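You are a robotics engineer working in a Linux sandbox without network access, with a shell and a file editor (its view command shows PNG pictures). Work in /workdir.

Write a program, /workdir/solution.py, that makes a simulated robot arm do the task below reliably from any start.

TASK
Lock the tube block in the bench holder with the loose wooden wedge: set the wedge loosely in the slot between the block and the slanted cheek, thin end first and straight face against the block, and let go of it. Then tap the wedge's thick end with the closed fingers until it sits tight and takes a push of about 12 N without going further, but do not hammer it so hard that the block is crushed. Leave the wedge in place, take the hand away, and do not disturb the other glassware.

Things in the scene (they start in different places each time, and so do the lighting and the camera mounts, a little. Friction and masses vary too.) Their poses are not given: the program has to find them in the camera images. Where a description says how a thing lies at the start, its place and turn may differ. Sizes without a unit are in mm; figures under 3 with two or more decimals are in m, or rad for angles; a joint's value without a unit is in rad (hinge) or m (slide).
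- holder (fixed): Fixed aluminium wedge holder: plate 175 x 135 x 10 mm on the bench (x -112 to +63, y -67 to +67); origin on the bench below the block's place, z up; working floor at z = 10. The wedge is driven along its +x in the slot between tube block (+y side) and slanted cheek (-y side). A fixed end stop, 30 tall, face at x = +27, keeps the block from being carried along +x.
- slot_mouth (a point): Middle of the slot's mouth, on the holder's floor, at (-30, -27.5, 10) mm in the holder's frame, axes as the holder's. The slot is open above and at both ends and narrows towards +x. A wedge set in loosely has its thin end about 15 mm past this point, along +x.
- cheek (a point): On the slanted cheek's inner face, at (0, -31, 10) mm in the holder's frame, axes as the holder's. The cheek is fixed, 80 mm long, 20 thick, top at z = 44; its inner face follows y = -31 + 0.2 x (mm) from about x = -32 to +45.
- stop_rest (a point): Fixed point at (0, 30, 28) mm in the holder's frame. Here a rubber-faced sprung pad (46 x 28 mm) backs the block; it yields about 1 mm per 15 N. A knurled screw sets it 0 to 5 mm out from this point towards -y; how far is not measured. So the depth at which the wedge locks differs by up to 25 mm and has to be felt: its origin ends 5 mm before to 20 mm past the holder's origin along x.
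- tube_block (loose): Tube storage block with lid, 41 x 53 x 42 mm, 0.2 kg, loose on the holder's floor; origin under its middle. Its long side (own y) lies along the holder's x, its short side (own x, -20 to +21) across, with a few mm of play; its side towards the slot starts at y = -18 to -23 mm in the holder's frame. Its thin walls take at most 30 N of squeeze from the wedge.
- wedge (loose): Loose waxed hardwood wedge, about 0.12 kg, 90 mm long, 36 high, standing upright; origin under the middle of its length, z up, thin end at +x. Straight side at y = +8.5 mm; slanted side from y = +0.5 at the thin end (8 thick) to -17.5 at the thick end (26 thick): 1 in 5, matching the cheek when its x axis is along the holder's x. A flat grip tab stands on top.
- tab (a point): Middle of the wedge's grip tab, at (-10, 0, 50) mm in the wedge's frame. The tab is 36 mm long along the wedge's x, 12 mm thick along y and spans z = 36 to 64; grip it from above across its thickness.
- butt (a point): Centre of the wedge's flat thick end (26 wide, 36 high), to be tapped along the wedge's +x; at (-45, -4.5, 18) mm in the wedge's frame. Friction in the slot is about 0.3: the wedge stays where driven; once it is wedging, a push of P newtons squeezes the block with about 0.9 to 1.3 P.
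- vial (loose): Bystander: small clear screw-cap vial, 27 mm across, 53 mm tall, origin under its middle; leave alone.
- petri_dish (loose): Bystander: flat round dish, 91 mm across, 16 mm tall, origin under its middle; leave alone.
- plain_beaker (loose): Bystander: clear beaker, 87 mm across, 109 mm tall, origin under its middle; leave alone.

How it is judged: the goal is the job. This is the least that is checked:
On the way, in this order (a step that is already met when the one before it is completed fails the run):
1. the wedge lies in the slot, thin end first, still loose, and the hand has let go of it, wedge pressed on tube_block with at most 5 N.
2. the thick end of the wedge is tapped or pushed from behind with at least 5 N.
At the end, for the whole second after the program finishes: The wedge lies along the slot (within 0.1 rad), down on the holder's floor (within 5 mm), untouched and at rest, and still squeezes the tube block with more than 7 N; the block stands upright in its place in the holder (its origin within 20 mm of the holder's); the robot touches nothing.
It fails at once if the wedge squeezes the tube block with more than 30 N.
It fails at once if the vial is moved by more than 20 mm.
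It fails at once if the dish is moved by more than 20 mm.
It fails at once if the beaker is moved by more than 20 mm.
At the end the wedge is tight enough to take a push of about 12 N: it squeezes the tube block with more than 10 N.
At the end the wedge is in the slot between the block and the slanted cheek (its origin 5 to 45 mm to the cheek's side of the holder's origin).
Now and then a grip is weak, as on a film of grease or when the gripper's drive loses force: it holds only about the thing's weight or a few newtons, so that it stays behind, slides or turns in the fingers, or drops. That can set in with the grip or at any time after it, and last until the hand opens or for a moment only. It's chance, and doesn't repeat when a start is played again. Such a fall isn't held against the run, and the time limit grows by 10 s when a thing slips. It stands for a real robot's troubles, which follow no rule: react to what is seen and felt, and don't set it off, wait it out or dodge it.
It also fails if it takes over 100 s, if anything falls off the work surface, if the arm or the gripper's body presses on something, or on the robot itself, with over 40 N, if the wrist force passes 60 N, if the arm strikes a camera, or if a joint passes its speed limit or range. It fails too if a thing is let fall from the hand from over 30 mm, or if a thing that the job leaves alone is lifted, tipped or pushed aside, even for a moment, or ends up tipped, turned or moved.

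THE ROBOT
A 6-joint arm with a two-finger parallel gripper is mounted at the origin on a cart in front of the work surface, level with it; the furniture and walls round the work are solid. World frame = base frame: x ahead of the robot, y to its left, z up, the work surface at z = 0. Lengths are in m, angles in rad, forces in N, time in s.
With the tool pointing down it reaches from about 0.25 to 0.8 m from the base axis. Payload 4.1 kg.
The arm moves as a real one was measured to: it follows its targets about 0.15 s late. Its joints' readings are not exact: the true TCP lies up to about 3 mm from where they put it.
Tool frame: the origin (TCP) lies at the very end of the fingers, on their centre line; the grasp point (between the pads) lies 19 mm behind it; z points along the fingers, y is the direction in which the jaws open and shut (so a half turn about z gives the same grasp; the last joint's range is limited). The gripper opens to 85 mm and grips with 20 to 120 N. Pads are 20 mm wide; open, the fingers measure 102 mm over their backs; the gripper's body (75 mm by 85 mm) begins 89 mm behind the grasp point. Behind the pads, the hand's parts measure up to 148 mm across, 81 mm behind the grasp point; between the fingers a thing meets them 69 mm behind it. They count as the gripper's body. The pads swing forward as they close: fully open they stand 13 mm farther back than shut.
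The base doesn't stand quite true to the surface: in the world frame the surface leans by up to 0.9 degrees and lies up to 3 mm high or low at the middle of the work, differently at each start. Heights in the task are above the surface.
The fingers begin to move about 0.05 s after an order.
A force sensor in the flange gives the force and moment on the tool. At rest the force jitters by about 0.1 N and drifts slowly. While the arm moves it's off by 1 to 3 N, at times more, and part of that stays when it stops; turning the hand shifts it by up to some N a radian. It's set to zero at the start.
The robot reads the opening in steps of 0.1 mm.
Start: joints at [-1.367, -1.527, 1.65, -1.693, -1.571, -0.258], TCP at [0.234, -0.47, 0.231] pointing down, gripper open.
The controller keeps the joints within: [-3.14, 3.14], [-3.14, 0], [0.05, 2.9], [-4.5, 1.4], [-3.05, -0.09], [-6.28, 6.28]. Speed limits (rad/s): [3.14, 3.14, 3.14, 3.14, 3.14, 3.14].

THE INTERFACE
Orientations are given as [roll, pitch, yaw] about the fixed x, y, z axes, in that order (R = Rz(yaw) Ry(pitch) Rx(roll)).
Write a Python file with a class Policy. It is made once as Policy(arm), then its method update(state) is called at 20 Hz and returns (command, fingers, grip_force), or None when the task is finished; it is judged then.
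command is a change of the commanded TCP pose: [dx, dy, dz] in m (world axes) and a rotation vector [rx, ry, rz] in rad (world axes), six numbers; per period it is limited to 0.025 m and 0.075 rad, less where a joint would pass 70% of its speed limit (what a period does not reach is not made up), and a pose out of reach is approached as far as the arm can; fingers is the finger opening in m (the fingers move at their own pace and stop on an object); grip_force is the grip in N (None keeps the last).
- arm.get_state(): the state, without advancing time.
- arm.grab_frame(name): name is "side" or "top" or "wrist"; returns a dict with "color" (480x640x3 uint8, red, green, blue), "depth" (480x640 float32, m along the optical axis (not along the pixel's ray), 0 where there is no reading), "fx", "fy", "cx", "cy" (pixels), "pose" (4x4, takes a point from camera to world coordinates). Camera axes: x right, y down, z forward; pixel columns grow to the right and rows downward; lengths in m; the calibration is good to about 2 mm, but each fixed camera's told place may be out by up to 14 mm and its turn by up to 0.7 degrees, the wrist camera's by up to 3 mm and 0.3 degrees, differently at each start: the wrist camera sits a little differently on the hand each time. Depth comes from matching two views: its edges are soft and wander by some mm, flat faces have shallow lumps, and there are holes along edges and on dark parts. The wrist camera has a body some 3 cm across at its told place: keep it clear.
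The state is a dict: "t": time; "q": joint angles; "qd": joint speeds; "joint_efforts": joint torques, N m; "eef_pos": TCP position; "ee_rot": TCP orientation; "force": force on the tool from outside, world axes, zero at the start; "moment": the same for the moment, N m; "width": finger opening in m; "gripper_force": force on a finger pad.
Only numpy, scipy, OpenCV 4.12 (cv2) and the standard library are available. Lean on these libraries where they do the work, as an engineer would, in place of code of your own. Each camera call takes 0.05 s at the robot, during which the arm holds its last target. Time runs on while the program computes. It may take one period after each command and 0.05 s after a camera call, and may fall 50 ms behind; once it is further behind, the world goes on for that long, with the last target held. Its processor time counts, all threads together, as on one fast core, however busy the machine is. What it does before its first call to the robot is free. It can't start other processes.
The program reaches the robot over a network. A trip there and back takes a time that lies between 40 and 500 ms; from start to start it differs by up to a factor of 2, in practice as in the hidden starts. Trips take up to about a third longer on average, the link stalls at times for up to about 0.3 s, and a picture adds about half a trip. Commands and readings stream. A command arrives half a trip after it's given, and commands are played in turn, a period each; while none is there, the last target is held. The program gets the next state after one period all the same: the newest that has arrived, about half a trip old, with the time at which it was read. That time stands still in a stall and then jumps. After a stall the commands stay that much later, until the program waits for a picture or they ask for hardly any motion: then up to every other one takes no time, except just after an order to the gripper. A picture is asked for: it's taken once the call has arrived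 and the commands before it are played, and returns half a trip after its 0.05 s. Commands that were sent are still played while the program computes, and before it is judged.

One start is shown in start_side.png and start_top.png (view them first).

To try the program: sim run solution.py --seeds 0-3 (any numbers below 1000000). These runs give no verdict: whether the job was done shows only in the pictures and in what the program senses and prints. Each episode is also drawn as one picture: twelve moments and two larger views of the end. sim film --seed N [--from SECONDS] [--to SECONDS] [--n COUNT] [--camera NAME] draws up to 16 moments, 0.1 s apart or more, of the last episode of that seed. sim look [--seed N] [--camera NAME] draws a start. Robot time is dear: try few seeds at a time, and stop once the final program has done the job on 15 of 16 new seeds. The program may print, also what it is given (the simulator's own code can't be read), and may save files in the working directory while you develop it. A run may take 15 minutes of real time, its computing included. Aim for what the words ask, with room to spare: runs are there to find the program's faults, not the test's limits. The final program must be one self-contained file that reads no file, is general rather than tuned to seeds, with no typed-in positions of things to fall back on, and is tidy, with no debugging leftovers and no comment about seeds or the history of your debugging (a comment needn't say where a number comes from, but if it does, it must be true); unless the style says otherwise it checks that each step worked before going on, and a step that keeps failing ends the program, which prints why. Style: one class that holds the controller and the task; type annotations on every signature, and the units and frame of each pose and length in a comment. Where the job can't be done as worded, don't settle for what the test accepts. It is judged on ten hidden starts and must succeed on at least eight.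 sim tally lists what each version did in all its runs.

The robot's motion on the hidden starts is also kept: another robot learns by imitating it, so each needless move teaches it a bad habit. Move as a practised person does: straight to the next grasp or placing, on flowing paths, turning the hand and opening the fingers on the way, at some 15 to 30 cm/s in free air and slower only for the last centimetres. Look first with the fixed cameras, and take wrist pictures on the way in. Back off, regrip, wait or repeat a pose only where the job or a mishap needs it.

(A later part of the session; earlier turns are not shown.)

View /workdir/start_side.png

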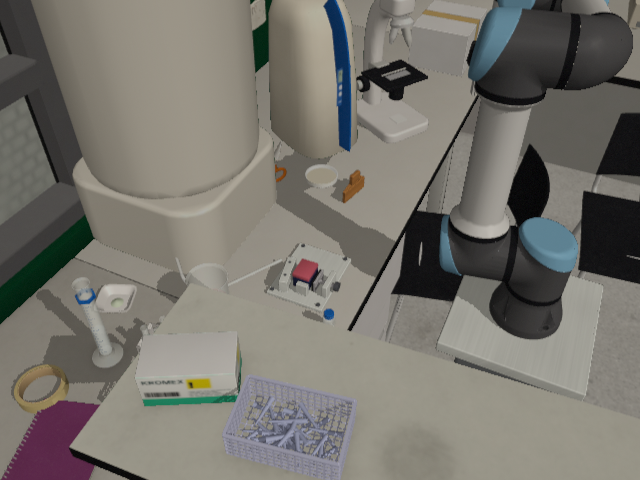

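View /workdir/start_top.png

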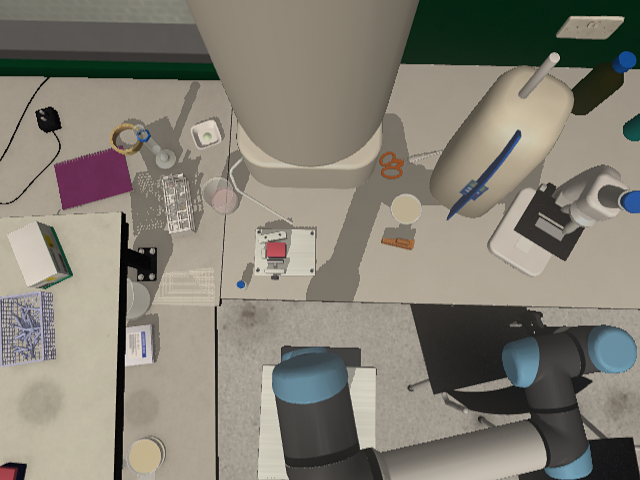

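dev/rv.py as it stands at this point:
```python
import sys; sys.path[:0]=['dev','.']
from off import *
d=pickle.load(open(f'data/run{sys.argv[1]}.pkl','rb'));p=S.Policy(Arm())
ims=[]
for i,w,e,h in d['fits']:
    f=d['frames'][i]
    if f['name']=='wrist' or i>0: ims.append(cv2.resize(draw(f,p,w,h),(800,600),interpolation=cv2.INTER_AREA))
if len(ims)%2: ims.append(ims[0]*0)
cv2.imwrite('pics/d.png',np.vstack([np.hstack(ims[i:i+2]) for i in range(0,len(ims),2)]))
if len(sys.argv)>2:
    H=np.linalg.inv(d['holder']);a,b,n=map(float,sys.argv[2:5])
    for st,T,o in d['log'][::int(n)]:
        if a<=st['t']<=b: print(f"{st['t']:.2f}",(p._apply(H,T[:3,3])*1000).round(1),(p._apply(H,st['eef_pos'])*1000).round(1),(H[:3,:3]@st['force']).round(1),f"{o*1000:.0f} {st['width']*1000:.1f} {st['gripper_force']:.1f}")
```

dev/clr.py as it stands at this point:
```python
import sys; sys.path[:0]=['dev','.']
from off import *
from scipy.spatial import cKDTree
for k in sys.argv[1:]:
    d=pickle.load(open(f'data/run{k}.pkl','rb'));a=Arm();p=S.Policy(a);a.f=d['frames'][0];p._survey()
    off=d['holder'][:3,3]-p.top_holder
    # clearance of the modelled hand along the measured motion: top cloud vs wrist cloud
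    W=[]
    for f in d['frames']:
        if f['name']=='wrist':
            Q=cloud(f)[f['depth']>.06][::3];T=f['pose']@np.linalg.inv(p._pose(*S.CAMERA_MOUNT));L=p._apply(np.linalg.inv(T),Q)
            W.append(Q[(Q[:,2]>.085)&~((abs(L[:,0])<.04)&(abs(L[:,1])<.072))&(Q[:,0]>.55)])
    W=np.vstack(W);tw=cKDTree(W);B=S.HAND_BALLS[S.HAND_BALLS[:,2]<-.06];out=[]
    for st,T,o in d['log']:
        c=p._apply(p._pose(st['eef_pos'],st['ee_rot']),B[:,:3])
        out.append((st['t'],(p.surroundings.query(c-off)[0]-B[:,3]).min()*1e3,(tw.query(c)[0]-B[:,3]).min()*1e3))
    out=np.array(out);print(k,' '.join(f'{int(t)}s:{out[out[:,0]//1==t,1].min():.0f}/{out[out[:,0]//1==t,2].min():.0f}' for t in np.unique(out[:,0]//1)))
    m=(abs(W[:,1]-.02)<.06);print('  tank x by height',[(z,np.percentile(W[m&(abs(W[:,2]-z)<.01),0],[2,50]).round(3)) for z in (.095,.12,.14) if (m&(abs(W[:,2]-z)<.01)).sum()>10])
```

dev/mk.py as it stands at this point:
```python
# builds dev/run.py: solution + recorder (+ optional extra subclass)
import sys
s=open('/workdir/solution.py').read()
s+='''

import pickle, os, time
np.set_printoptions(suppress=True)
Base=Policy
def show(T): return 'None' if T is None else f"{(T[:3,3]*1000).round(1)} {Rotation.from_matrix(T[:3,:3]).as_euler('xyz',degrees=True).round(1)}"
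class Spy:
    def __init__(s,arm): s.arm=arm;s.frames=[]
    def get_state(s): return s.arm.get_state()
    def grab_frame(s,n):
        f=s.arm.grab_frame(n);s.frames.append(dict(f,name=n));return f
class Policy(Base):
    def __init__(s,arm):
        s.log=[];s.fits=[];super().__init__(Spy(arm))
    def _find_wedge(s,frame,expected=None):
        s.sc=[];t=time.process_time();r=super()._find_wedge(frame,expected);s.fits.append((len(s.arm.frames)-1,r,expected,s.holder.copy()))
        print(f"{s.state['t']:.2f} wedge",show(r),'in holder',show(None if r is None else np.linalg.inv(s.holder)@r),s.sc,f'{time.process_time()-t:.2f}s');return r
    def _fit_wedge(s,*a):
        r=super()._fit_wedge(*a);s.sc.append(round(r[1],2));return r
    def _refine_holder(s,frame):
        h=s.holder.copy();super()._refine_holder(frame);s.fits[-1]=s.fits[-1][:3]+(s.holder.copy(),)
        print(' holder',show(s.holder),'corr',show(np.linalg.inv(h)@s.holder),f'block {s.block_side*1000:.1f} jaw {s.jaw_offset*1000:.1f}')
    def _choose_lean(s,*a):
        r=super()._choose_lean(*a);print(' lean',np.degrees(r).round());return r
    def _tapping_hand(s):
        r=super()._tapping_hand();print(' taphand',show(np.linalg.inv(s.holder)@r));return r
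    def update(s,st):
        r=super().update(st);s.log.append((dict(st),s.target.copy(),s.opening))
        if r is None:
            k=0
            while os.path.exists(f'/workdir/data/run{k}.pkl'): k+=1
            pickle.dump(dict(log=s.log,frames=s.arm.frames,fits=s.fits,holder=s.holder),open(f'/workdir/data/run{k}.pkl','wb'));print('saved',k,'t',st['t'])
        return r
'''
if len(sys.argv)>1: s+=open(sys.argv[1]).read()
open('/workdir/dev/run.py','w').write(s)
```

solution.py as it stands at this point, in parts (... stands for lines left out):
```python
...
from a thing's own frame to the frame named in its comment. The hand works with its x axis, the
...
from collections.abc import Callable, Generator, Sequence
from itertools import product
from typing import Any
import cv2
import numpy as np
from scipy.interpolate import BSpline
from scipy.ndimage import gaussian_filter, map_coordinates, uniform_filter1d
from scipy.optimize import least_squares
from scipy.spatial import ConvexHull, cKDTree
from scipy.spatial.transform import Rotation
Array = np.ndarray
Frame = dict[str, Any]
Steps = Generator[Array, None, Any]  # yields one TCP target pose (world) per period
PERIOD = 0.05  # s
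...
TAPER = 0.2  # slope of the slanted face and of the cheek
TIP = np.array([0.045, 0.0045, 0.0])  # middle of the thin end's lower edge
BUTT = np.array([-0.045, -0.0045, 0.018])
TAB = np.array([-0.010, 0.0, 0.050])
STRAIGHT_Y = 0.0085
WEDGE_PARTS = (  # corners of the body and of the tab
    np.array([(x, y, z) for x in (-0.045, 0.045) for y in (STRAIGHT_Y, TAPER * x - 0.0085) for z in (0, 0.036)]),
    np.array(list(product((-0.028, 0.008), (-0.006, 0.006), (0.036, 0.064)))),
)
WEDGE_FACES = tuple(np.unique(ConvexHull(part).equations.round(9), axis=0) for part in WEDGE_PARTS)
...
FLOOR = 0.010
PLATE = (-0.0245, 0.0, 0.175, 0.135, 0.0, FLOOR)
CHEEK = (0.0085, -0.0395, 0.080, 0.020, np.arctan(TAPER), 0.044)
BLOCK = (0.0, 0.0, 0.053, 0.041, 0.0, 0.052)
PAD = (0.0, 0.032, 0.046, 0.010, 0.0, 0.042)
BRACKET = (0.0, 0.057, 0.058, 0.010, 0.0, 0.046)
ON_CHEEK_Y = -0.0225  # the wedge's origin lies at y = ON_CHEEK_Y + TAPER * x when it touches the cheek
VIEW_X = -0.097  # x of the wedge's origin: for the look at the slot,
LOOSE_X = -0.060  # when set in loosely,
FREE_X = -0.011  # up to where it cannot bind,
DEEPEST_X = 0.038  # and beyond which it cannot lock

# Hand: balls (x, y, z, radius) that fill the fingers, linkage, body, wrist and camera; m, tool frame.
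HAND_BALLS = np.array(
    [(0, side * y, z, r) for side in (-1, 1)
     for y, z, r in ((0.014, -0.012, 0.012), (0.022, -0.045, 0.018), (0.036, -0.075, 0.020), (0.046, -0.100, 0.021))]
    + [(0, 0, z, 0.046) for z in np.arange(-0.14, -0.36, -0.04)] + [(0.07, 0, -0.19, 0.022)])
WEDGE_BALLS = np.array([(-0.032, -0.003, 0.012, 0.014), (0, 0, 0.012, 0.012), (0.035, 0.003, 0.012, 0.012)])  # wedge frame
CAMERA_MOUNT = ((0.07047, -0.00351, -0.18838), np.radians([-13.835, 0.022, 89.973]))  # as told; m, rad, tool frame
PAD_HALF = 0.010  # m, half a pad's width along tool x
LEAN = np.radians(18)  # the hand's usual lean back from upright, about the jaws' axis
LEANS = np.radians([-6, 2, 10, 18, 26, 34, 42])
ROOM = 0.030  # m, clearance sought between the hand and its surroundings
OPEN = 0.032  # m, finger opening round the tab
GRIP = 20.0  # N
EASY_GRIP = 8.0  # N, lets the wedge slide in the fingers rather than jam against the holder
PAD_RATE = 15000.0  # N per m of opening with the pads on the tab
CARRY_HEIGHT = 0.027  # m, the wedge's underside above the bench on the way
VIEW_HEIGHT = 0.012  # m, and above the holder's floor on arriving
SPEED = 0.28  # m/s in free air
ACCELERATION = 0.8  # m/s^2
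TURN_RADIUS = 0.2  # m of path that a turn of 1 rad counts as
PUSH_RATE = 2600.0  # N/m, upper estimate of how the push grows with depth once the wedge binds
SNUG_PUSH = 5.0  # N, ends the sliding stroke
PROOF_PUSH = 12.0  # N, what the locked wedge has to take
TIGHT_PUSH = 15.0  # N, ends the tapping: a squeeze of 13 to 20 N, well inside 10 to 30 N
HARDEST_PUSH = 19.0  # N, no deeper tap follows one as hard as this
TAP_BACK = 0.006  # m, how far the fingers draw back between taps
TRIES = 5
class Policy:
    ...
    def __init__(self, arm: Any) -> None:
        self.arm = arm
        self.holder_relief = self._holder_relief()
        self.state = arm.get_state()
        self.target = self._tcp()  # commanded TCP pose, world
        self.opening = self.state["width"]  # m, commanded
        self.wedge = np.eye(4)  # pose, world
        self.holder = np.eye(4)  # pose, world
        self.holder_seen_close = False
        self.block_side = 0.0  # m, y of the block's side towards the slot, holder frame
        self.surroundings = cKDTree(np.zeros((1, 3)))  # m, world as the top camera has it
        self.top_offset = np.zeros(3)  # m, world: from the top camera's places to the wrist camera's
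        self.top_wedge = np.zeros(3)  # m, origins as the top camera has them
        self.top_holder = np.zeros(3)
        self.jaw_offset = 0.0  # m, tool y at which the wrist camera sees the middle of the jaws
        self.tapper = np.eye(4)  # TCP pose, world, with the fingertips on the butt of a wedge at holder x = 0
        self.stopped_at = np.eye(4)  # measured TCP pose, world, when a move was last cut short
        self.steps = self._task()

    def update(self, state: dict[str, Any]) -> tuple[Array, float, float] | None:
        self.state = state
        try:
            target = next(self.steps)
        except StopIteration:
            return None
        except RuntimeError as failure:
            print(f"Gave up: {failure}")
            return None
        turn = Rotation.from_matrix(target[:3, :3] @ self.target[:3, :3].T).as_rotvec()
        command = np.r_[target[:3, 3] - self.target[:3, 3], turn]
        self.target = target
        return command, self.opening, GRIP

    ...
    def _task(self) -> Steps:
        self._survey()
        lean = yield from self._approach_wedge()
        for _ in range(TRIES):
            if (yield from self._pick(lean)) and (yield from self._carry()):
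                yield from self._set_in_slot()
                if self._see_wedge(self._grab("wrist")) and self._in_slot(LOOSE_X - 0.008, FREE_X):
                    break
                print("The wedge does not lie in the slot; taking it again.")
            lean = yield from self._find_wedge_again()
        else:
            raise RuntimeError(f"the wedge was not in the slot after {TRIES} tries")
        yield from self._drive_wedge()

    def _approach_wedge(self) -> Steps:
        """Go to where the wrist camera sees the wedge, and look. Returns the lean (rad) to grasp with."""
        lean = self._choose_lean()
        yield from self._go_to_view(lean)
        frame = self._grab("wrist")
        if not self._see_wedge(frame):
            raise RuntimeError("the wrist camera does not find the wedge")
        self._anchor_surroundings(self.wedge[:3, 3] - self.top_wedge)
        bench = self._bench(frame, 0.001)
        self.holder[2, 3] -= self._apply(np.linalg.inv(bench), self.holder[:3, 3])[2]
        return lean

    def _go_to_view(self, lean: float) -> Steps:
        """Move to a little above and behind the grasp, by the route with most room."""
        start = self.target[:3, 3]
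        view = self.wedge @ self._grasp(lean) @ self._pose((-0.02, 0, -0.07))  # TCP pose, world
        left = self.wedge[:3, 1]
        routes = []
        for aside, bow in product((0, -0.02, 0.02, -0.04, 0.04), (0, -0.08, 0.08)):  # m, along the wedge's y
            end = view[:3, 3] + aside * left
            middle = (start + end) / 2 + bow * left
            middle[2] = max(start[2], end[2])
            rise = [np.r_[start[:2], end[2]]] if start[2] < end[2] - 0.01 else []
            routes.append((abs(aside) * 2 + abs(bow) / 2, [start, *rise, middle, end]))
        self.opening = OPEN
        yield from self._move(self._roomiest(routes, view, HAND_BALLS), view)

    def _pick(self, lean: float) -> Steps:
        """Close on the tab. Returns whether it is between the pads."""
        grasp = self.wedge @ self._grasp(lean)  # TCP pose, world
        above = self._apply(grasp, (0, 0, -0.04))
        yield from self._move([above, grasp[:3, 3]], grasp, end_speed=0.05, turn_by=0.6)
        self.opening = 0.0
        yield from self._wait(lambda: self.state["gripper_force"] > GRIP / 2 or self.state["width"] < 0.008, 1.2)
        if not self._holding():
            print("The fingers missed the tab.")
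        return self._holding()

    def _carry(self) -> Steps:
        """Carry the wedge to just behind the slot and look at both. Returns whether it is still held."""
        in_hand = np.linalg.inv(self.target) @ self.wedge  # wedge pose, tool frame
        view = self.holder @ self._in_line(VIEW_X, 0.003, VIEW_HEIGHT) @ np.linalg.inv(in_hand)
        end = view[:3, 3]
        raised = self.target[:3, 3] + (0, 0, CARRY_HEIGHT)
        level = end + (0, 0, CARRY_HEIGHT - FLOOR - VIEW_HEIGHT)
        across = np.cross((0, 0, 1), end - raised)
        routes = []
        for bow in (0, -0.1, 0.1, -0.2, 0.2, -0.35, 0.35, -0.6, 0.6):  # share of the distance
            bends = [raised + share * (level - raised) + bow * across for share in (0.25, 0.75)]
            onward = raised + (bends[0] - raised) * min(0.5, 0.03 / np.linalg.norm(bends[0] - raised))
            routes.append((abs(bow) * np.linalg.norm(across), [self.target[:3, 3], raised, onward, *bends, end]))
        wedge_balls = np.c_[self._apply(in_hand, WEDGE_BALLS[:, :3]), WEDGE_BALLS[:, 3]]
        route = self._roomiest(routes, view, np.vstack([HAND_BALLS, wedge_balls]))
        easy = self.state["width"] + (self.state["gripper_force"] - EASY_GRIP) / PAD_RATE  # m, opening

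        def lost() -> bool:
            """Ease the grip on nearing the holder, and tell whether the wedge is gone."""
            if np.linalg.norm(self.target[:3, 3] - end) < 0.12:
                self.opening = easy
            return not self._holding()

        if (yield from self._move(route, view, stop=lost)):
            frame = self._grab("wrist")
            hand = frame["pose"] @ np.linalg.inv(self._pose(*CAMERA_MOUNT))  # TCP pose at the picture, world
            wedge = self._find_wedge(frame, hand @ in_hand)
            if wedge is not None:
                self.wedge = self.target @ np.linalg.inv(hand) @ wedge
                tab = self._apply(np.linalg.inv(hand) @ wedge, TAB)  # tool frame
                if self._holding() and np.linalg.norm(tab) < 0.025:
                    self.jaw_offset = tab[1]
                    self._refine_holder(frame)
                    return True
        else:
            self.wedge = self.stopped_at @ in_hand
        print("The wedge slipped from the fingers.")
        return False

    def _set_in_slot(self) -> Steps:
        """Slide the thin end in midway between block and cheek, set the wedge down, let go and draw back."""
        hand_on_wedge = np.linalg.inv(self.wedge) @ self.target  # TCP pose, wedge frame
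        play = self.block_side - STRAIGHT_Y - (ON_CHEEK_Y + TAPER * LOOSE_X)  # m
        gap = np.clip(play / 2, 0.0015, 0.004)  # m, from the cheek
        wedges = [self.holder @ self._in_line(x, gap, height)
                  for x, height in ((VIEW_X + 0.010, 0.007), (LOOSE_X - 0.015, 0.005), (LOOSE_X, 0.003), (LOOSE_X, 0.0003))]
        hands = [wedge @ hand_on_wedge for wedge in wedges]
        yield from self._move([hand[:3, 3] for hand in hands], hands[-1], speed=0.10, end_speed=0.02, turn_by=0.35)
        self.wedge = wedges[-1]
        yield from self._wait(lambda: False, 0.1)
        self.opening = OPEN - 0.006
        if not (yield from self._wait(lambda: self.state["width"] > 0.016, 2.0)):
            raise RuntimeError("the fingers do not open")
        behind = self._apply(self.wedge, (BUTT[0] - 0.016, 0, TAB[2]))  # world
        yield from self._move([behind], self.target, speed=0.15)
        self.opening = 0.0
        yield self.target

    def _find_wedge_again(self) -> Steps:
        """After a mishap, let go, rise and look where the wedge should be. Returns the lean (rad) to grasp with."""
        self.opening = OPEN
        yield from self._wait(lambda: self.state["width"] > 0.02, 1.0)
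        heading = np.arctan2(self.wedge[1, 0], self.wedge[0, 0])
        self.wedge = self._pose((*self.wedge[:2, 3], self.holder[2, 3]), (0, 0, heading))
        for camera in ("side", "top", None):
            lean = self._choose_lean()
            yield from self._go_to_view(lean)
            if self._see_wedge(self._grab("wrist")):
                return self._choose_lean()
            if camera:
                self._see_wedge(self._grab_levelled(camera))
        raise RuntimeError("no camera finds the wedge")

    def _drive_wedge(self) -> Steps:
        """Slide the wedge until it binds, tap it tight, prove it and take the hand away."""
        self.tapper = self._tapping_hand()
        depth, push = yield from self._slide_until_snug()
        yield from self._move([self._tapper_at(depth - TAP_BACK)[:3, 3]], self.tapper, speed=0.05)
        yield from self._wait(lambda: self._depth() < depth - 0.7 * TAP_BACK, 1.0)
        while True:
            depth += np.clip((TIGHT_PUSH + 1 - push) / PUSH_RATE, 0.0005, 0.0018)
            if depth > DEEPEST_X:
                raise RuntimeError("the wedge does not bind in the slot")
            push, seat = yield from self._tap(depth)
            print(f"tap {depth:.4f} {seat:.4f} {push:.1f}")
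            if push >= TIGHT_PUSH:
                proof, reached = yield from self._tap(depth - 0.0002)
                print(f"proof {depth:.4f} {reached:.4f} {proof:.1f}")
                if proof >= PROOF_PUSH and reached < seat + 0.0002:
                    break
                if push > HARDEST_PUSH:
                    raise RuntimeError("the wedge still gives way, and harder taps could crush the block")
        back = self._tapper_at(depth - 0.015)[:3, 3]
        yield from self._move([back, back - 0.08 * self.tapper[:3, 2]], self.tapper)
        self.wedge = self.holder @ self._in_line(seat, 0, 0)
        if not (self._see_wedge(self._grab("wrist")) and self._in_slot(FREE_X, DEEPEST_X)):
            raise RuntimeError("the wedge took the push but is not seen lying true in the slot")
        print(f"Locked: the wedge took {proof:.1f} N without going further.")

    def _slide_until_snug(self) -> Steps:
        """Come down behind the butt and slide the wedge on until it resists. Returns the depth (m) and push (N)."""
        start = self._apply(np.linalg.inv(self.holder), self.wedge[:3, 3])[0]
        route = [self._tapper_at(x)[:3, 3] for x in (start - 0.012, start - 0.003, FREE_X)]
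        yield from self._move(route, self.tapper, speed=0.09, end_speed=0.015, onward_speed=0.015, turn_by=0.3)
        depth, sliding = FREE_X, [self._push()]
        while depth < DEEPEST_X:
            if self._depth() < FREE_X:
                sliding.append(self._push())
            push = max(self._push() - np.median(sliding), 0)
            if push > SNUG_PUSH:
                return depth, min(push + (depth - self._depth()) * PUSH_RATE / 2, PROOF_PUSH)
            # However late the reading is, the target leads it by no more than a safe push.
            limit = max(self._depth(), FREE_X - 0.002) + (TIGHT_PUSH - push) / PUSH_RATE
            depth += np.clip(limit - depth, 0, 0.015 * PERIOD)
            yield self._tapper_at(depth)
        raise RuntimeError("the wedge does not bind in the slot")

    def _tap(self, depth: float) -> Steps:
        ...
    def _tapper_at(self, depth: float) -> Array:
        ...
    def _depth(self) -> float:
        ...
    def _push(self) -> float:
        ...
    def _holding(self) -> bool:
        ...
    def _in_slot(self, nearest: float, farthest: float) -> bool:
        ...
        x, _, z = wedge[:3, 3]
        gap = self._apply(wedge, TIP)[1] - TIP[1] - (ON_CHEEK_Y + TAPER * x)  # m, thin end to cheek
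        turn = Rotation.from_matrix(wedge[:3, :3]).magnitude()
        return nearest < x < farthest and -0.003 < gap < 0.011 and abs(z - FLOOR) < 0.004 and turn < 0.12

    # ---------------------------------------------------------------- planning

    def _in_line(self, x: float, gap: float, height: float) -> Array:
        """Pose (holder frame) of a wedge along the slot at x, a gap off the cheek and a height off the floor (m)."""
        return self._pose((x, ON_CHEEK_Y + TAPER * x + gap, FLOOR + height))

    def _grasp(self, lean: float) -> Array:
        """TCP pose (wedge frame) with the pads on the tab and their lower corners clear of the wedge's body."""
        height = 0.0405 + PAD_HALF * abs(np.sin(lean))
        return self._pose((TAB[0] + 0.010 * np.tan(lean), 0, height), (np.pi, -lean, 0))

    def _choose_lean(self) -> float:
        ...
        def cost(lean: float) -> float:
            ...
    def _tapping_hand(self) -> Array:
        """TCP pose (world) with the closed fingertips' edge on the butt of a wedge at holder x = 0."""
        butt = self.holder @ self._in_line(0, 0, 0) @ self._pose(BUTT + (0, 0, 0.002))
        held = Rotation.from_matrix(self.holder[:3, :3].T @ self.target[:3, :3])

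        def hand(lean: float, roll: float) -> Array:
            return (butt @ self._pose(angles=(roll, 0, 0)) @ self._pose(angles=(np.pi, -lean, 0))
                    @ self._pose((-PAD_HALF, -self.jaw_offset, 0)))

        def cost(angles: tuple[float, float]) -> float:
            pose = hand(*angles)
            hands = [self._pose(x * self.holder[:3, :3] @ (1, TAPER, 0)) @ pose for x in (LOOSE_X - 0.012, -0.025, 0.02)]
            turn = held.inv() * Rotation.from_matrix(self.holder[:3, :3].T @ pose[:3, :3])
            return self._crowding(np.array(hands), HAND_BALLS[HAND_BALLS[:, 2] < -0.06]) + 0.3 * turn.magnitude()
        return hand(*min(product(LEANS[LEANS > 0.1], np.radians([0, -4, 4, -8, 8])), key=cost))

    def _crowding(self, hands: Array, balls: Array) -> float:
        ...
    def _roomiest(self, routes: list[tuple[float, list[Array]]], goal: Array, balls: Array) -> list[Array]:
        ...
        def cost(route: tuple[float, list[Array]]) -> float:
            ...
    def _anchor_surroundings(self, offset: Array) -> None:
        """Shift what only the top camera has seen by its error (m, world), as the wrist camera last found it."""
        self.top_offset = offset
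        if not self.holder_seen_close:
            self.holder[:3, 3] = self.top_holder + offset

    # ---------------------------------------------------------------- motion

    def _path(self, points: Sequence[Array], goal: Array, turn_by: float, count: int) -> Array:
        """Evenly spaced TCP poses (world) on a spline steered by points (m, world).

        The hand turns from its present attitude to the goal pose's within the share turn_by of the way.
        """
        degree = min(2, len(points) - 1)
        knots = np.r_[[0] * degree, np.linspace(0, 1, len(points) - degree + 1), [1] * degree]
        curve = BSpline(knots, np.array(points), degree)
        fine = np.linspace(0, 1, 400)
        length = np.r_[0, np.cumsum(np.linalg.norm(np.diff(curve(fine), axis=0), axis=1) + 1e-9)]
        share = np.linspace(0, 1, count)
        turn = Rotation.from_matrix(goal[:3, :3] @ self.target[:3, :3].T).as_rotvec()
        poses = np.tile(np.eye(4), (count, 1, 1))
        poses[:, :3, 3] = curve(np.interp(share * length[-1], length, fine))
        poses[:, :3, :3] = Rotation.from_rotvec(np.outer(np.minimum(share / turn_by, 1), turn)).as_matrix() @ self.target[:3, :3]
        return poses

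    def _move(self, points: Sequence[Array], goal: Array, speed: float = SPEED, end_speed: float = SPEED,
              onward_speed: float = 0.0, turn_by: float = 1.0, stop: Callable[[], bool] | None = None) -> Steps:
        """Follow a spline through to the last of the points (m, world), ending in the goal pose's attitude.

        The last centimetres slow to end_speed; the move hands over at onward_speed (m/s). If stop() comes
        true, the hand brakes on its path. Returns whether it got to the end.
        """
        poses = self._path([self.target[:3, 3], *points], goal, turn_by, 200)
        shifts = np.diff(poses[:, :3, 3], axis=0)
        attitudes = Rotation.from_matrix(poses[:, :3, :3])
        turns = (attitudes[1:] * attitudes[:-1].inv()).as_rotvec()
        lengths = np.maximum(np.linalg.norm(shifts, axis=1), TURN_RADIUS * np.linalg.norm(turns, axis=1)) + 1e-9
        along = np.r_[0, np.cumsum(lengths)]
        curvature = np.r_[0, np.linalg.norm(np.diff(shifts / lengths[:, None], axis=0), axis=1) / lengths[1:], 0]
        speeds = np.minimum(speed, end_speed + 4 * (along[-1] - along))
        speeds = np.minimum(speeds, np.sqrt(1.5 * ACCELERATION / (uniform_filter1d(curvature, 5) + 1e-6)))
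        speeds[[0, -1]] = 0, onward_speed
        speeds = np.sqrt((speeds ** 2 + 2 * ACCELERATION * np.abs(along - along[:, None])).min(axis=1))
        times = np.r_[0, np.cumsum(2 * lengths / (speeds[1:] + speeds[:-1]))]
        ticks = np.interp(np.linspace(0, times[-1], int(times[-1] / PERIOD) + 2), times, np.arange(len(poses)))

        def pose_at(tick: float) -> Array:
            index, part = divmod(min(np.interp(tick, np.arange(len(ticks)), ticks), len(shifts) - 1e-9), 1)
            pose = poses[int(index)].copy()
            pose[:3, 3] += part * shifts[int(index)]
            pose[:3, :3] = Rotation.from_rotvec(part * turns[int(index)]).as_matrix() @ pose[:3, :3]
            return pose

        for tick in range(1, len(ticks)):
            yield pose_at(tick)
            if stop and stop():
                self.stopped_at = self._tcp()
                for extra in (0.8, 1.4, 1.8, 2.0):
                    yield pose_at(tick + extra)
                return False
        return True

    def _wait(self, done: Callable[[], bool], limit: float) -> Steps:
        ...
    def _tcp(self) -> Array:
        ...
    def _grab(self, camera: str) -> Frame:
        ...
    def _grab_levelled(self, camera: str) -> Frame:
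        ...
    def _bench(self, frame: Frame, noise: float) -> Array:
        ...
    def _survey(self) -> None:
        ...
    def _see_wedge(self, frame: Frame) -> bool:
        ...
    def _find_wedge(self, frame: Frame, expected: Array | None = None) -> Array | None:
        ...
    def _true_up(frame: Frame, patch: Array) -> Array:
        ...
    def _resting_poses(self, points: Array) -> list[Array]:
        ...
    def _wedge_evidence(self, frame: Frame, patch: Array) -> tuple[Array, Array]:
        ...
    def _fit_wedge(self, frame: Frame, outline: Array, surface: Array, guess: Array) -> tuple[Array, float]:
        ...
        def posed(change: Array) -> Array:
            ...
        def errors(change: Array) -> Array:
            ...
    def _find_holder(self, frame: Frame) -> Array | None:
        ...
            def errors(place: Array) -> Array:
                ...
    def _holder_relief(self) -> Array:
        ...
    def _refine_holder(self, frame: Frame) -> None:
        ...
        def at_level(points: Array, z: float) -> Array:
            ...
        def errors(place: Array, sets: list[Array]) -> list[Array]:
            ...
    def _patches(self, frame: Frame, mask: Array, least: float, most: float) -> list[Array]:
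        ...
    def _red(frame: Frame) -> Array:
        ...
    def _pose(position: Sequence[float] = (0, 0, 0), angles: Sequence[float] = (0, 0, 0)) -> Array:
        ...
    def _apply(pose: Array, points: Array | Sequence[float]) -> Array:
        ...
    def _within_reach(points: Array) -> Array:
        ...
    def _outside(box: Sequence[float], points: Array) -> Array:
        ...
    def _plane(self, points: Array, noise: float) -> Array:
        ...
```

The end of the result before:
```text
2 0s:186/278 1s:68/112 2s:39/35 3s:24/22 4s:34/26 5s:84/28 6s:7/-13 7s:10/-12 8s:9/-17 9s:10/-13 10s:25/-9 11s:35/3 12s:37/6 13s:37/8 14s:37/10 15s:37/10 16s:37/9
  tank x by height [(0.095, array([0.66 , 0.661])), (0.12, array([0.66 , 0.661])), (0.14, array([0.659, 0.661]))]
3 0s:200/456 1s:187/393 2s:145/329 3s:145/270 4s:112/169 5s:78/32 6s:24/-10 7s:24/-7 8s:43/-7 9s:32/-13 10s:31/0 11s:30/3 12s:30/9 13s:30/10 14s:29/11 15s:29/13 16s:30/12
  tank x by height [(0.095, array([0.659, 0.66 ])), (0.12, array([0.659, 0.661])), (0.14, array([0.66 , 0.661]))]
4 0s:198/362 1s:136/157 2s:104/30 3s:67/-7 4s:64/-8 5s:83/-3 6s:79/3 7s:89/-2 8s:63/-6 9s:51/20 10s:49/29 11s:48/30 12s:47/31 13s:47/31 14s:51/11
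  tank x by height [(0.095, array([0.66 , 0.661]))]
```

```bash
cd /workdir; python3 - <<'E'
exec(open('dev/ed.py').read())
between("    def _in_line(","    def _grasp(",'''    def _in_line(self, x: float, gap: float, height: float, swing: float = 0.0) -> Array:
        """Pose (holder frame) of a wedge along the slot at x, a gap off the cheek and a height off the floor (m).

        A swing of up to 1 turns and tips it about its thin end, taking the hand away from the cheek's side.
        """
        corner = np.array([TIP[0], STRAIGHT_Y, 0])  # wedge frame
        turn = np.interp(x, (VIEW_X, LOOSE_X), SWING_TURNS)
        return (self._pose((x, ON_CHEEK_Y + TAPER * x + gap, FLOOR + height))
                @ self._pose(corner, (-swing * SWING_TILT, 0, -swing * turn)) @ self._pose(-corner))

    def _slot_view(self, swing: float) -> Array:
        """Wedge pose (world) just behind the slot, from where the wrist camera sees both."""
        return self.holder @ self._in_line(VIEW_X, 0.003 + 0.008 * swing, VIEW_HEIGHT, swing)

''')
between("    def _choose_lean(","    def _tapping_hand(",'''    def _choose_grasp(self) -> None:
        """Choose the lean and swing that leave the hand room both at the wedge and at the slot."""
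        def cost(choice: tuple[float, float]) -> float:
            lean, swing = choice
            grasp = self._grasp(lean)
            hands = [self.wedge @ grasp, self.wedge @ grasp @ self._pose((0, 0, -0.04)),
                     self._slot_view(swing) @ grasp, self.holder @ self._in_line(LOOSE_X, 0.002, 0, swing) @ grasp]
            return self._crowding(np.array(hands), UPPER_BALLS) + 0.2 * abs(lean - LEAN) + 0.2 * swing
        self.lean, self.swing = min(product(LEANS, (0.0, 0.5, 1.0)), key=cost)

''')
rep("HAND_BALLS[HAND_BALLS[:, 2] < -0.06]) + 0.3","UPPER_BALLS) + 0.5")
rep("np.radians([0, -4, 4, -8, 8])","np.radians([0, -3, -6, -10, -14, -18, -22])")
rep("WEDGE_BALLS = ","UPPER_BALLS = HAND_BALLS[HAND_BALLS[:, 2] < -0.06]  # without the fingers, which work close to things\nWEDGE_BALLS = ")
rep("ROOM = 0.030","SWING_TILT = np.radians(6)  # the most the wedge is tipped towards the block where room is short,\nSWING_TURNS = np.radians([14, 4.5])  # and turned, at VIEW_X and at LOOSE_X\nROOM = 0.030")
rep("        self.jaw_offset = 0.0","        self.lean, self.swing = LEAN, 0.0\n        self.jaw_offset = 0.0")
rep("        lean = yield from self._approach_wedge()","        yield from self._approach_wedge()")
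rep("self._pick(lean))","self._pick())")
rep("            lean = yield from self._find_wedge_again()","            yield from self._find_wedge_again()")
rep(''' and look. Returns the lean (rad) to grasp with."""
        lean = self._choose_lean()
        yield from self._go_to_view(lean)
''',''' and look."""
        yield from self._go_to_view()
''')
rep("[2]\n        return lean\n","[2]\n")
rep("def _go_to_view(self, lean: float)","def _go_to_view(self)")
rep('''        start = self.target[:3, 3]
        view = self.wedge @ self._grasp(lean)''','''        self._choose_grasp()
        start = self.target[:3, 3]
        view = self.wedge @ self._grasp(self.lean)''')
rep("def _pick(self, lean: float)","def _pick(self)")
rep("grasp = self.wedge @ self._grasp(lean)  #","grasp = self.wedge @ self._grasp(self.lean)  #")
rep(" Returns the lean (rad) to grasp with.","")
rep('''            lean = self._choose_lean()
            yield from self._go_to_view(lean)
''','''            yield from self._go_to_view()
''')
rep("                return self._choose_lean()","                self._choose_grasp()\n                return")
rep("self.holder @ self._in_line(VIEW_X, 0.003, VIEW_HEIGHT) @","self._slot_view(self.swing) @")
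between("        hand_on_wedge =","        yield from self._wait(lambda: False",'''        in_hand = np.linalg.inv(self.target) @ self.wedge  # wedge pose, tool frame
        play = self.block_side - STRAIGHT_Y - (ON_CHEEK_Y + TAPER * LOOSE_X) - 0.036 * SWING_TILT * self.swing  # m
        gap = np.clip(play / 2, 0.001, 0.004)  # m, from the cheek
        route = [self._apply(self.holder @ self._in_line(x, gap, height, self.swing), TIP) for x, height in (
            (VIEW_X + 0.009, 0.007), (LOOSE_X - 0.018, 0.005), (LOOSE_X, 0.003), (LOOSE_X, 0.0003))]
        self.wedge = self.holder @ self._in_line(LOOSE_X, gap, 0.0003, self.swing)
        yield from self._move(route, self.wedge @ np.linalg.inv(in_hand), speed=0.10, end_speed=0.02,
                              turn_by=0.4 + 0.5 * self.swing, lead=self._apply(in_hand, TIP))
''')
between("        behind = self._apply(self.wedge, (BUTT","        self.opening = 0.0\n        yield self.target",'''        self.tapper = self._tapping_hand()
        over = self.target[:3, 3] - 0.025 * self.holder[:3, 0] + 0.020 * self.holder[:3, 2]
        behind = self._tapper_at(LOOSE_X - 0.010)[:3, 3] + self.holder[:3, :3] @ (0, gap + 0.006 * self.swing, 0.034)
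        yield from self._move([over, behind], self.tapper, speed=0.15)
''')
rep("        self.tapper = self._tapping_hand()\n        depth, push","        depth, push")
between("        start = self._apply(np.linalg.inv(self.holder), self.wedge[:3, 3])[0]","        yield from self._move(route, self.tapper, speed=0.09",'''        butt = self._apply(np.linalg.inv(self.holder) @ self.wedge, BUTT)  # holder frame
        start = butt[0] - BUTT[0]
        aside = (butt[1] - BUTT[1] - ON_CHEEK_Y - TAPER * start) * self.holder[:3, 1]  # m, world; fades as it slides
        route = [self._tapper_at(x)[:3, 3] + share * aside
                 for x, share in ((start - 0.011, 1), (start - 0.003, 1), (FREE_X - 0.010, 0), (FREE_X, 0))]
''')
rep(", onward_speed=0.015, turn_by=0.3)",", onward_speed=0.015)")
rep("def _path(self, points: Sequence[Array], goal: Array, turn_by: float, count: int) -> Array:","def _path(self, points: Sequence[Array], goal: Array, turn_by: float, count: int,\n              lead: Sequence[float] = (0, 0, 0)) -> Array:")
rep('''Evenly spaced TCP poses (world) on a spline steered by points (m, world).''','''Evenly spaced TCP poses (world) that take the lead point (m, tool frame) along a spline (m, world).''')
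rep('''        poses[:, :3, 3] = curve(np.interp(share * length[-1], length, fine))
''','')
rep('''@ self.target[:3, :3]
        return poses''','''@ self.target[:3, :3]
        poses[:, :3, 3] = curve(np.interp(share * length[-1], length, fine)) - poses[:, :3, :3] @ lead
        return poses''')
rep("turn_by: float = 1.0, stop:","turn_by: float = 1.0, lead: Sequence[float] = (0, 0, 0),\n              stop:")
rep("self._path([self.target[:3, 3], *points], goal, turn_by, 200)","self._path([self._apply(self.target, lead), *points], goal, turn_by, 200, lead)")
save()
m=open('dev/mk.py').read()
m=m.replace("def _choose_lean(s,*a):\n        r=super()._choose_lean(*a);print(' lean',np.degrees(r).round());return r","def _choose_grasp(s):\n        super()._choose_grasp();print(' lean',np.degrees(s.lean).round(),'swing',s.swing)")
open('dev/mk.py','w').write(m)
E
python3 dev/mk.py; sim run dev/run.py --seeds 73; python3 dev/rv.py 5 5 13 2; python3 dev/clr.py 5
```

View /workdir/pics/d.png

```text
seed 73: ran (18.25 s, 0.14 s of it while the program computed)
  peaks (forces smoothed over 0.04 s; joint_speed as a share of its limit): {'wrist_N': 14.96, 'joint_speed': 0.29}
  printed:
    0.30 wedge [ 483.  -140.5   -0.1] [-0.  -0.  46.7] in holder [ 483.  -140.5   -0.1] [-0.  -0.  46.7] [0.98, 0.87] 0.05s
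     lean 10.0 swing 1.0
    2.62 wedge [ 484.6 -131.8    1.9] [-0.  -0.3 47.1] in holder [-199.1   99.1    1.9] [ -0.   -0.3 -52. ] [0.89] 0.03s
    5.41 wedge [580.4 -11.7  25.5] [-5.7 -1.  82.9] in holder [-104.   -11.4   23.5] [ -5.7  -1.  -16.1] [0.82] 0.02s
     holder [551.6  87.9   3.1] [-0.6  0.3 97.1] corr [-1.1  1.3  1.2] [-0.6  0.3 -1.9] block -21.4 jaw -0.7
     taphand [-54.8 -28.3  28.6] [157.7  -9.3   3.8]
    7.64 wedge [588.1  31.7  13. ] [-2.3 -0.1 91.7] in holder [-60.3 -29.3   9.2] [-1.7 -0.4 -5.4] [0.86] 0.02s
    tap 0.0120 0.0099 10.9
    tap 0.0138 0.0113 13.0
    tap 0.0149 0.0123 14.7
    tap 0.0155 0.0129 15.3
    proof 0.0155 0.0129 13.8
    16.77 wedge [570.1 102.   12.7] [-0.8  0.9 96.7] in holder [ 11.7 -20.2   9.4] [-0.2  0.6 -0.4] [0.79] 0.03s
    Locked: the wedge took 13.8 N without going further.
    saved 5 t 16.3417
seed 73 drawn, picture: /workdir/pics/film_12_73.png
1 run
5.46 [-100.9  -21.4   61.8] [-103.7  -18.3   62.9] [ 6.5 -3.9 -0.9] 12 11.7 6.0
5.56 [-93.4 -25.8  59. ] [-103.3  -18.6   62.9] [ 6.5 -4.  -0.5] 12 11.7 6.0
5.66 [-84.2 -26.   57.7] [-103.3  -18.7   62.8] [ 6.8 -3.7 -0.5] 12 11.7 6.0
5.76 [-77.2 -26.   57.1] [-103.2  -18.9   62.8] [ 6.1 -3.6 -0.4] 12 11.7 6.1
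5.86 [-72.5 -26.   56.4] [-101.4  -20.8   62. ] [ 6.4 -3.2  0.1] 12 11.7 6.1
5.96 [-69.5 -25.7  55.2] [-95.9 -23.9  60. ] [ 6.6 -3.5 -0.4] 12 11.7 6.1
6.06 [-68.6 -25.5  53.6] [-88.  -25.3  58.3] [ 6.  -3.9  0.4] 12 11.7 6.0
6.16 [-68.6 -25.5  53.6] [-80.6 -25.8  57.3] [ 6.8 -3.7 -0.3] 12 11.7 6.0
6.26 [-68.6 -25.5  53.6] [-75.  -25.9  56.6] [ 7.4 -4.  -0.1] 26 11.7 6.0
6.36 [-68.6 -25.5  53.6] [-71.4 -25.8  55.7] [ 6.9 -4.2  0.1] 26 11.7 6.0
6.46 [-68.6 -25.5  53.6] [-69.4 -25.5  54.4] [ 6.9 -4.  -0.9] 26 11.7 6.0
6.56 [-69.3 -25.5  54.2] [-68.8 -25.5  53.8] [ 7.3 -3.4  0.6] 26 16.4 0.0
6.66 [-75.8 -25.7  58.7] [-68.6 -25.5  53.7] [ 6.7 -3.3  0.5] 26 25.9 0.0
6.76 [-88.6 -26.9  64.4] [-68.6 -25.5  53.6] [ 6.6 -3.3  1. ] 26 25.9 0.0
6.86 [-103.   -29.5   66.5] [-68.6 -25.5  53.6] [ 6.8 -3.5  1.1] 26 25.9 0.0
6.96 [-116.7  -32.9   65. ] [-69.2 -25.5  54.1] [ 7.8 -3.7  0.7] 26 25.9 0.0
7.06 [-124.  -35.   63.] [-73.4 -25.8  57. ] [ 8.  -3.8  0.3] 26 25.9 0.0
7.16 [-124.8  -35.3   62.6] [-83.  -26.9  61.6] [ 8.6 -4.1  0.4] 0 25.9 0.0
7.69 [-125.   -35.    58.7] [-124.6  -35.1   62.6] [ 7.8 -3.5  1.8] 0 0.0 0.0
7.79 [-125.3  -34.2   49.8] [-124.8  -35.2   62.6] [ 7.8 -3.3  1.6] 0 0.0 0.0
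7.89 [-125.3  -33.4   40.9] [-124.8  -35.3   62.6] [ 7.9 -3.2  1.6] 0 0.0 0.0
7.99 [-124.4  -32.4   32. ] [-124.9  -35.3   62.5] [ 7.7 -3.3  2. ] 0 0.0 0.0
8.09 [-120.4  -31.4   28.6] [-125.   -35.2   59.9] [ 7.8 -2.8  2.8] 0 0.0 0.0
8.19 [-111.5  -31.3   28.6] [-125.2  -34.6   53.6] [ 7.1 -3.5  2.5] 0 0.0 0.0
8.29 [-102.5  -31.5   28.6] [-125.3  -33.8   45.3] [ 7.5 -3.7  1.7] 0 0.0 0.0
8.38 [-93.6 -31.8  28.6] [-124.7  -33.    37.4] [ 7.8 -3.4  1.2] 0 0.0 0.0
8.49 [-84.6 -31.9  28.6] [-121.8  -31.9   31.1] [ 6.5 -2.9  1.1] 0 0.0 0.0
8.59 [-77.2 -31.7  28.6] [-115.3  -31.5   29.2] [ 6.3 -3.5  2.5] 0 0.0 0.2
8.69 [-72.2 -31.4  28.6] [-107.   -31.5   28.8] [ 6.  -3.2  1.9] 0 0.0 0.1
8.79 [-68.9 -31.   28.6] [-98.2 -31.7  28.7] [ 6.5 -4.1  2.1] 0 0.0 0.1
8.89 [-66.7 -30.6  28.6] [-89.4 -31.9  28.7] [ 6.9 -3.6  2. ] 0 0.0 0.2
8.99 [-65.1 -30.3  28.6] [-81.4 -31.8  28.7] [ 6.8 -3.6  1.5] 0 0.0 0.2
9.09 [-63.6 -30.   28.6] [-75.3 -31.6  28.7] [ 6.4 -3.8  1.4] 0 0.0 0.2
9.19 [-62.1 -29.7  28.6] [-71.1 -31.2  28.7] [ 6.9 -3.9  1.7] 0 0.0 0.2
9.29 [-62.1 -29.7  28.6] [-68.1 -30.9  28.7] [ 6.9 -4.   1.2] 0 0.0 0.2
9.39 [-60.6 -29.4  28.6] [-66.1 -30.5  28.7] [ 6.5 -3.5  1.3] 0 0.0 0.2
9.49 [-59.1 -29.1  28.6] [-64.5 -30.2  28.7] [ 6.6 -3.9  1.6] 0 0.0 0.2
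9.59 [-57.6 -28.8  28.6] [-63.  -29.9  28.7] [ 7.  -3.8  1.8] 0 0.0 0.2
9.69 [-56.6 -28.6  28.6] [-62.3 -29.8  28.7] [ 6.6 -3.7  1.5] 0 0.0 0.2
9.79 [-55.5 -28.4  28.6] [-61.2 -29.6  28.7] [ 7.  -3.8  1.6] 0 0.0 0.2
9.89 [-54.3 -28.2  28.6] [-59.9 -29.3  28.7] [ 6.3 -3.5  1.2] 0 0.0 0.2
9.99 [-52.8 -27.9  28.6] [-58.4 -29.   28.7] [ 6.6 -4.   1.6] 0 0.0 0.2
10.09 [-51.4 -27.6  28.6] [-57.2 -28.8  28.7] [ 6.9 -3.7  1.8] 0 0.0 0.2
10.19 [-50.4 -27.4  28.6] [-56.1 -28.6  28.7] [ 6.6 -3.6  2. ] 0 0.0 0.2
10.29 [-49.3 -27.2  28.6] [-55.  -28.3  28.7] [ 6.4 -3.7  1.4] 0 0.0 0.2
10.39 [-48.  -26.9  28.6] [-53.6 -28.1  28.7] [ 6.4 -3.9  1.8] 0 0.0 0.2
10.49 [-46.5 -26.6  28.6] [-52.2 -27.8  28.7] [ 7.  -3.9  1.7] 0 0.0 0.2
10.59 [-45.7 -26.4  28.6] [-51.1 -27.6  28.7] [ 5.9 -4.   1.6] 0 0.0 0.6
10.69 [-45.3 -26.4  28.6] [-50.2 -27.4  28.7] [ 4.3 -4.8  0.6] 0 0.0 1.3
10.79 [-44.9 -26.3  28.6] [-49.1 -27.2  28.8] [ 2.8 -5.1  0.7] 0 0.0 2.1
10.89 [-45.5 -26.4  28.6] [-48.  -27.   28.8] [ 0.8 -5.8  1.5] 0 0.0 2.9
10.99 [-49.8 -27.3  28.6] [-47.1 -26.8  28.9] [ 0.2 -5.6  1.2] 0 0.0 3.6
11.09 [-50.7 -27.4  28.6] [-46.7 -26.7  28.9] [-1.  -5.6  1.1] 0 0.0 4.0
11.19 [-50.7 -27.4  28.6] [-46.3 -26.6  28.9] [-1.5 -5.9  1.1] 0 0.0 4.3
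11.29 [-50.7 -27.4  28.6] [-46.5 -26.7  28.9] [ 2.7 -4.5  2. ] 0 0.0 2.2
11.39 [-50.7 -27.4  28.6] [-48.1 -26.9  28.7] [ 7.1 -3.5  1.4] 0 0.0 0.0
11.49 [-46.8 -26.7  28.6] [-49.9 -27.3  28.7] [ 7.2 -3.5  1.4] 0 0.0 0.0
11.59 [-42.9 -25.9  28.6] [-50.5 -27.4  28.7] [ 7.6 -3.4  1.6] 0 0.0 0.0
11.69 [-42.9 -25.9  28.6] [-50.6 -27.4  28.6] [ 7.6 -3.5  1.6] 0 0.0 0.0
11.79 [-45.9 -26.5  28.6] [-50.5 -27.4  28.6] [ 7.4 -3.5  1.6] 0 0.0 0.0
11.89 [-48.9 -27.1  28.6] [-48.3 -27.   28.6] [ 7.3 -3.9  1.4] 0 0.0 0.0
11.99 [-48.9 -27.1  28.6] [-45.8 -26.5  28.8] [-2.3 -5.8  0.9] 0 0.0 4.7
12.09 [-48.9 -27.1  28.6] [-45.  -26.3  28.9] [-3.3 -6.   0.7] 0 0.0 5.3
12.19 [-48.9 -27.1  28.6] [-45.6 -26.5  28.8] [ 5.9 -3.3  2.5] 0 0.0 0.6
12.29 [-47.7 -26.9  28.6] [-47.4 -26.8  28.7] [ 7.2 -3.4  1. ] 0 0.0 0.0
12.39 [-42.2 -25.8  28.6] [-48.5 -27.   28.7] [ 7.4 -3.2  1.3] 0 0.0 0.0
12.49 [-41.1 -25.5  28.6] [-48.8 -27.1  28.6] [ 7.5 -3.2  1.4] 0 0.0 0.0
12.59 [-42.  -25.7  28.6] [-48.8 -27.1  28.6] [ 7.5 -2.8  1.3] 0 0.0 0.0
12.69 [-46.2 -26.6  28.6] [-48.  -26.9  28.6] [ 6.5 -3.3  1.6] 0 0.0 0.0
12.79 [-47.1 -26.7  28.6] [-45.  -26.3  28.7] [-2.7 -6.2  0.3] 0 0.0 4.9
12.89 [-47.1 -26.7  28.6] [-43.7 -26.1  28.9] [-5.3 -6.1  0.5] 0 0.0 6.4
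12.99 [-47.1 -26.7  28.6] [-43.7 -26.1  29. ] [-2.1 -5.3  1.3] 0 0.0 4.7
5 0s:205/509 1s:174/269 2s:158/175 3s:122/124 4s:60/39 5s:17/-17 6s:16/-14 7s:20/-15 8s:28/-13 9s:38/-4 10s:35/7 11s:34/12 12s:33/14 13s:32/15 14s:32/16 15s:32/16 16s:34/16
  tank x by height [(0.095, array([0.658, 0.659])), (0.12, array([0.658, 0.659])), (0.14, array([0.657, 0.659]))]
```

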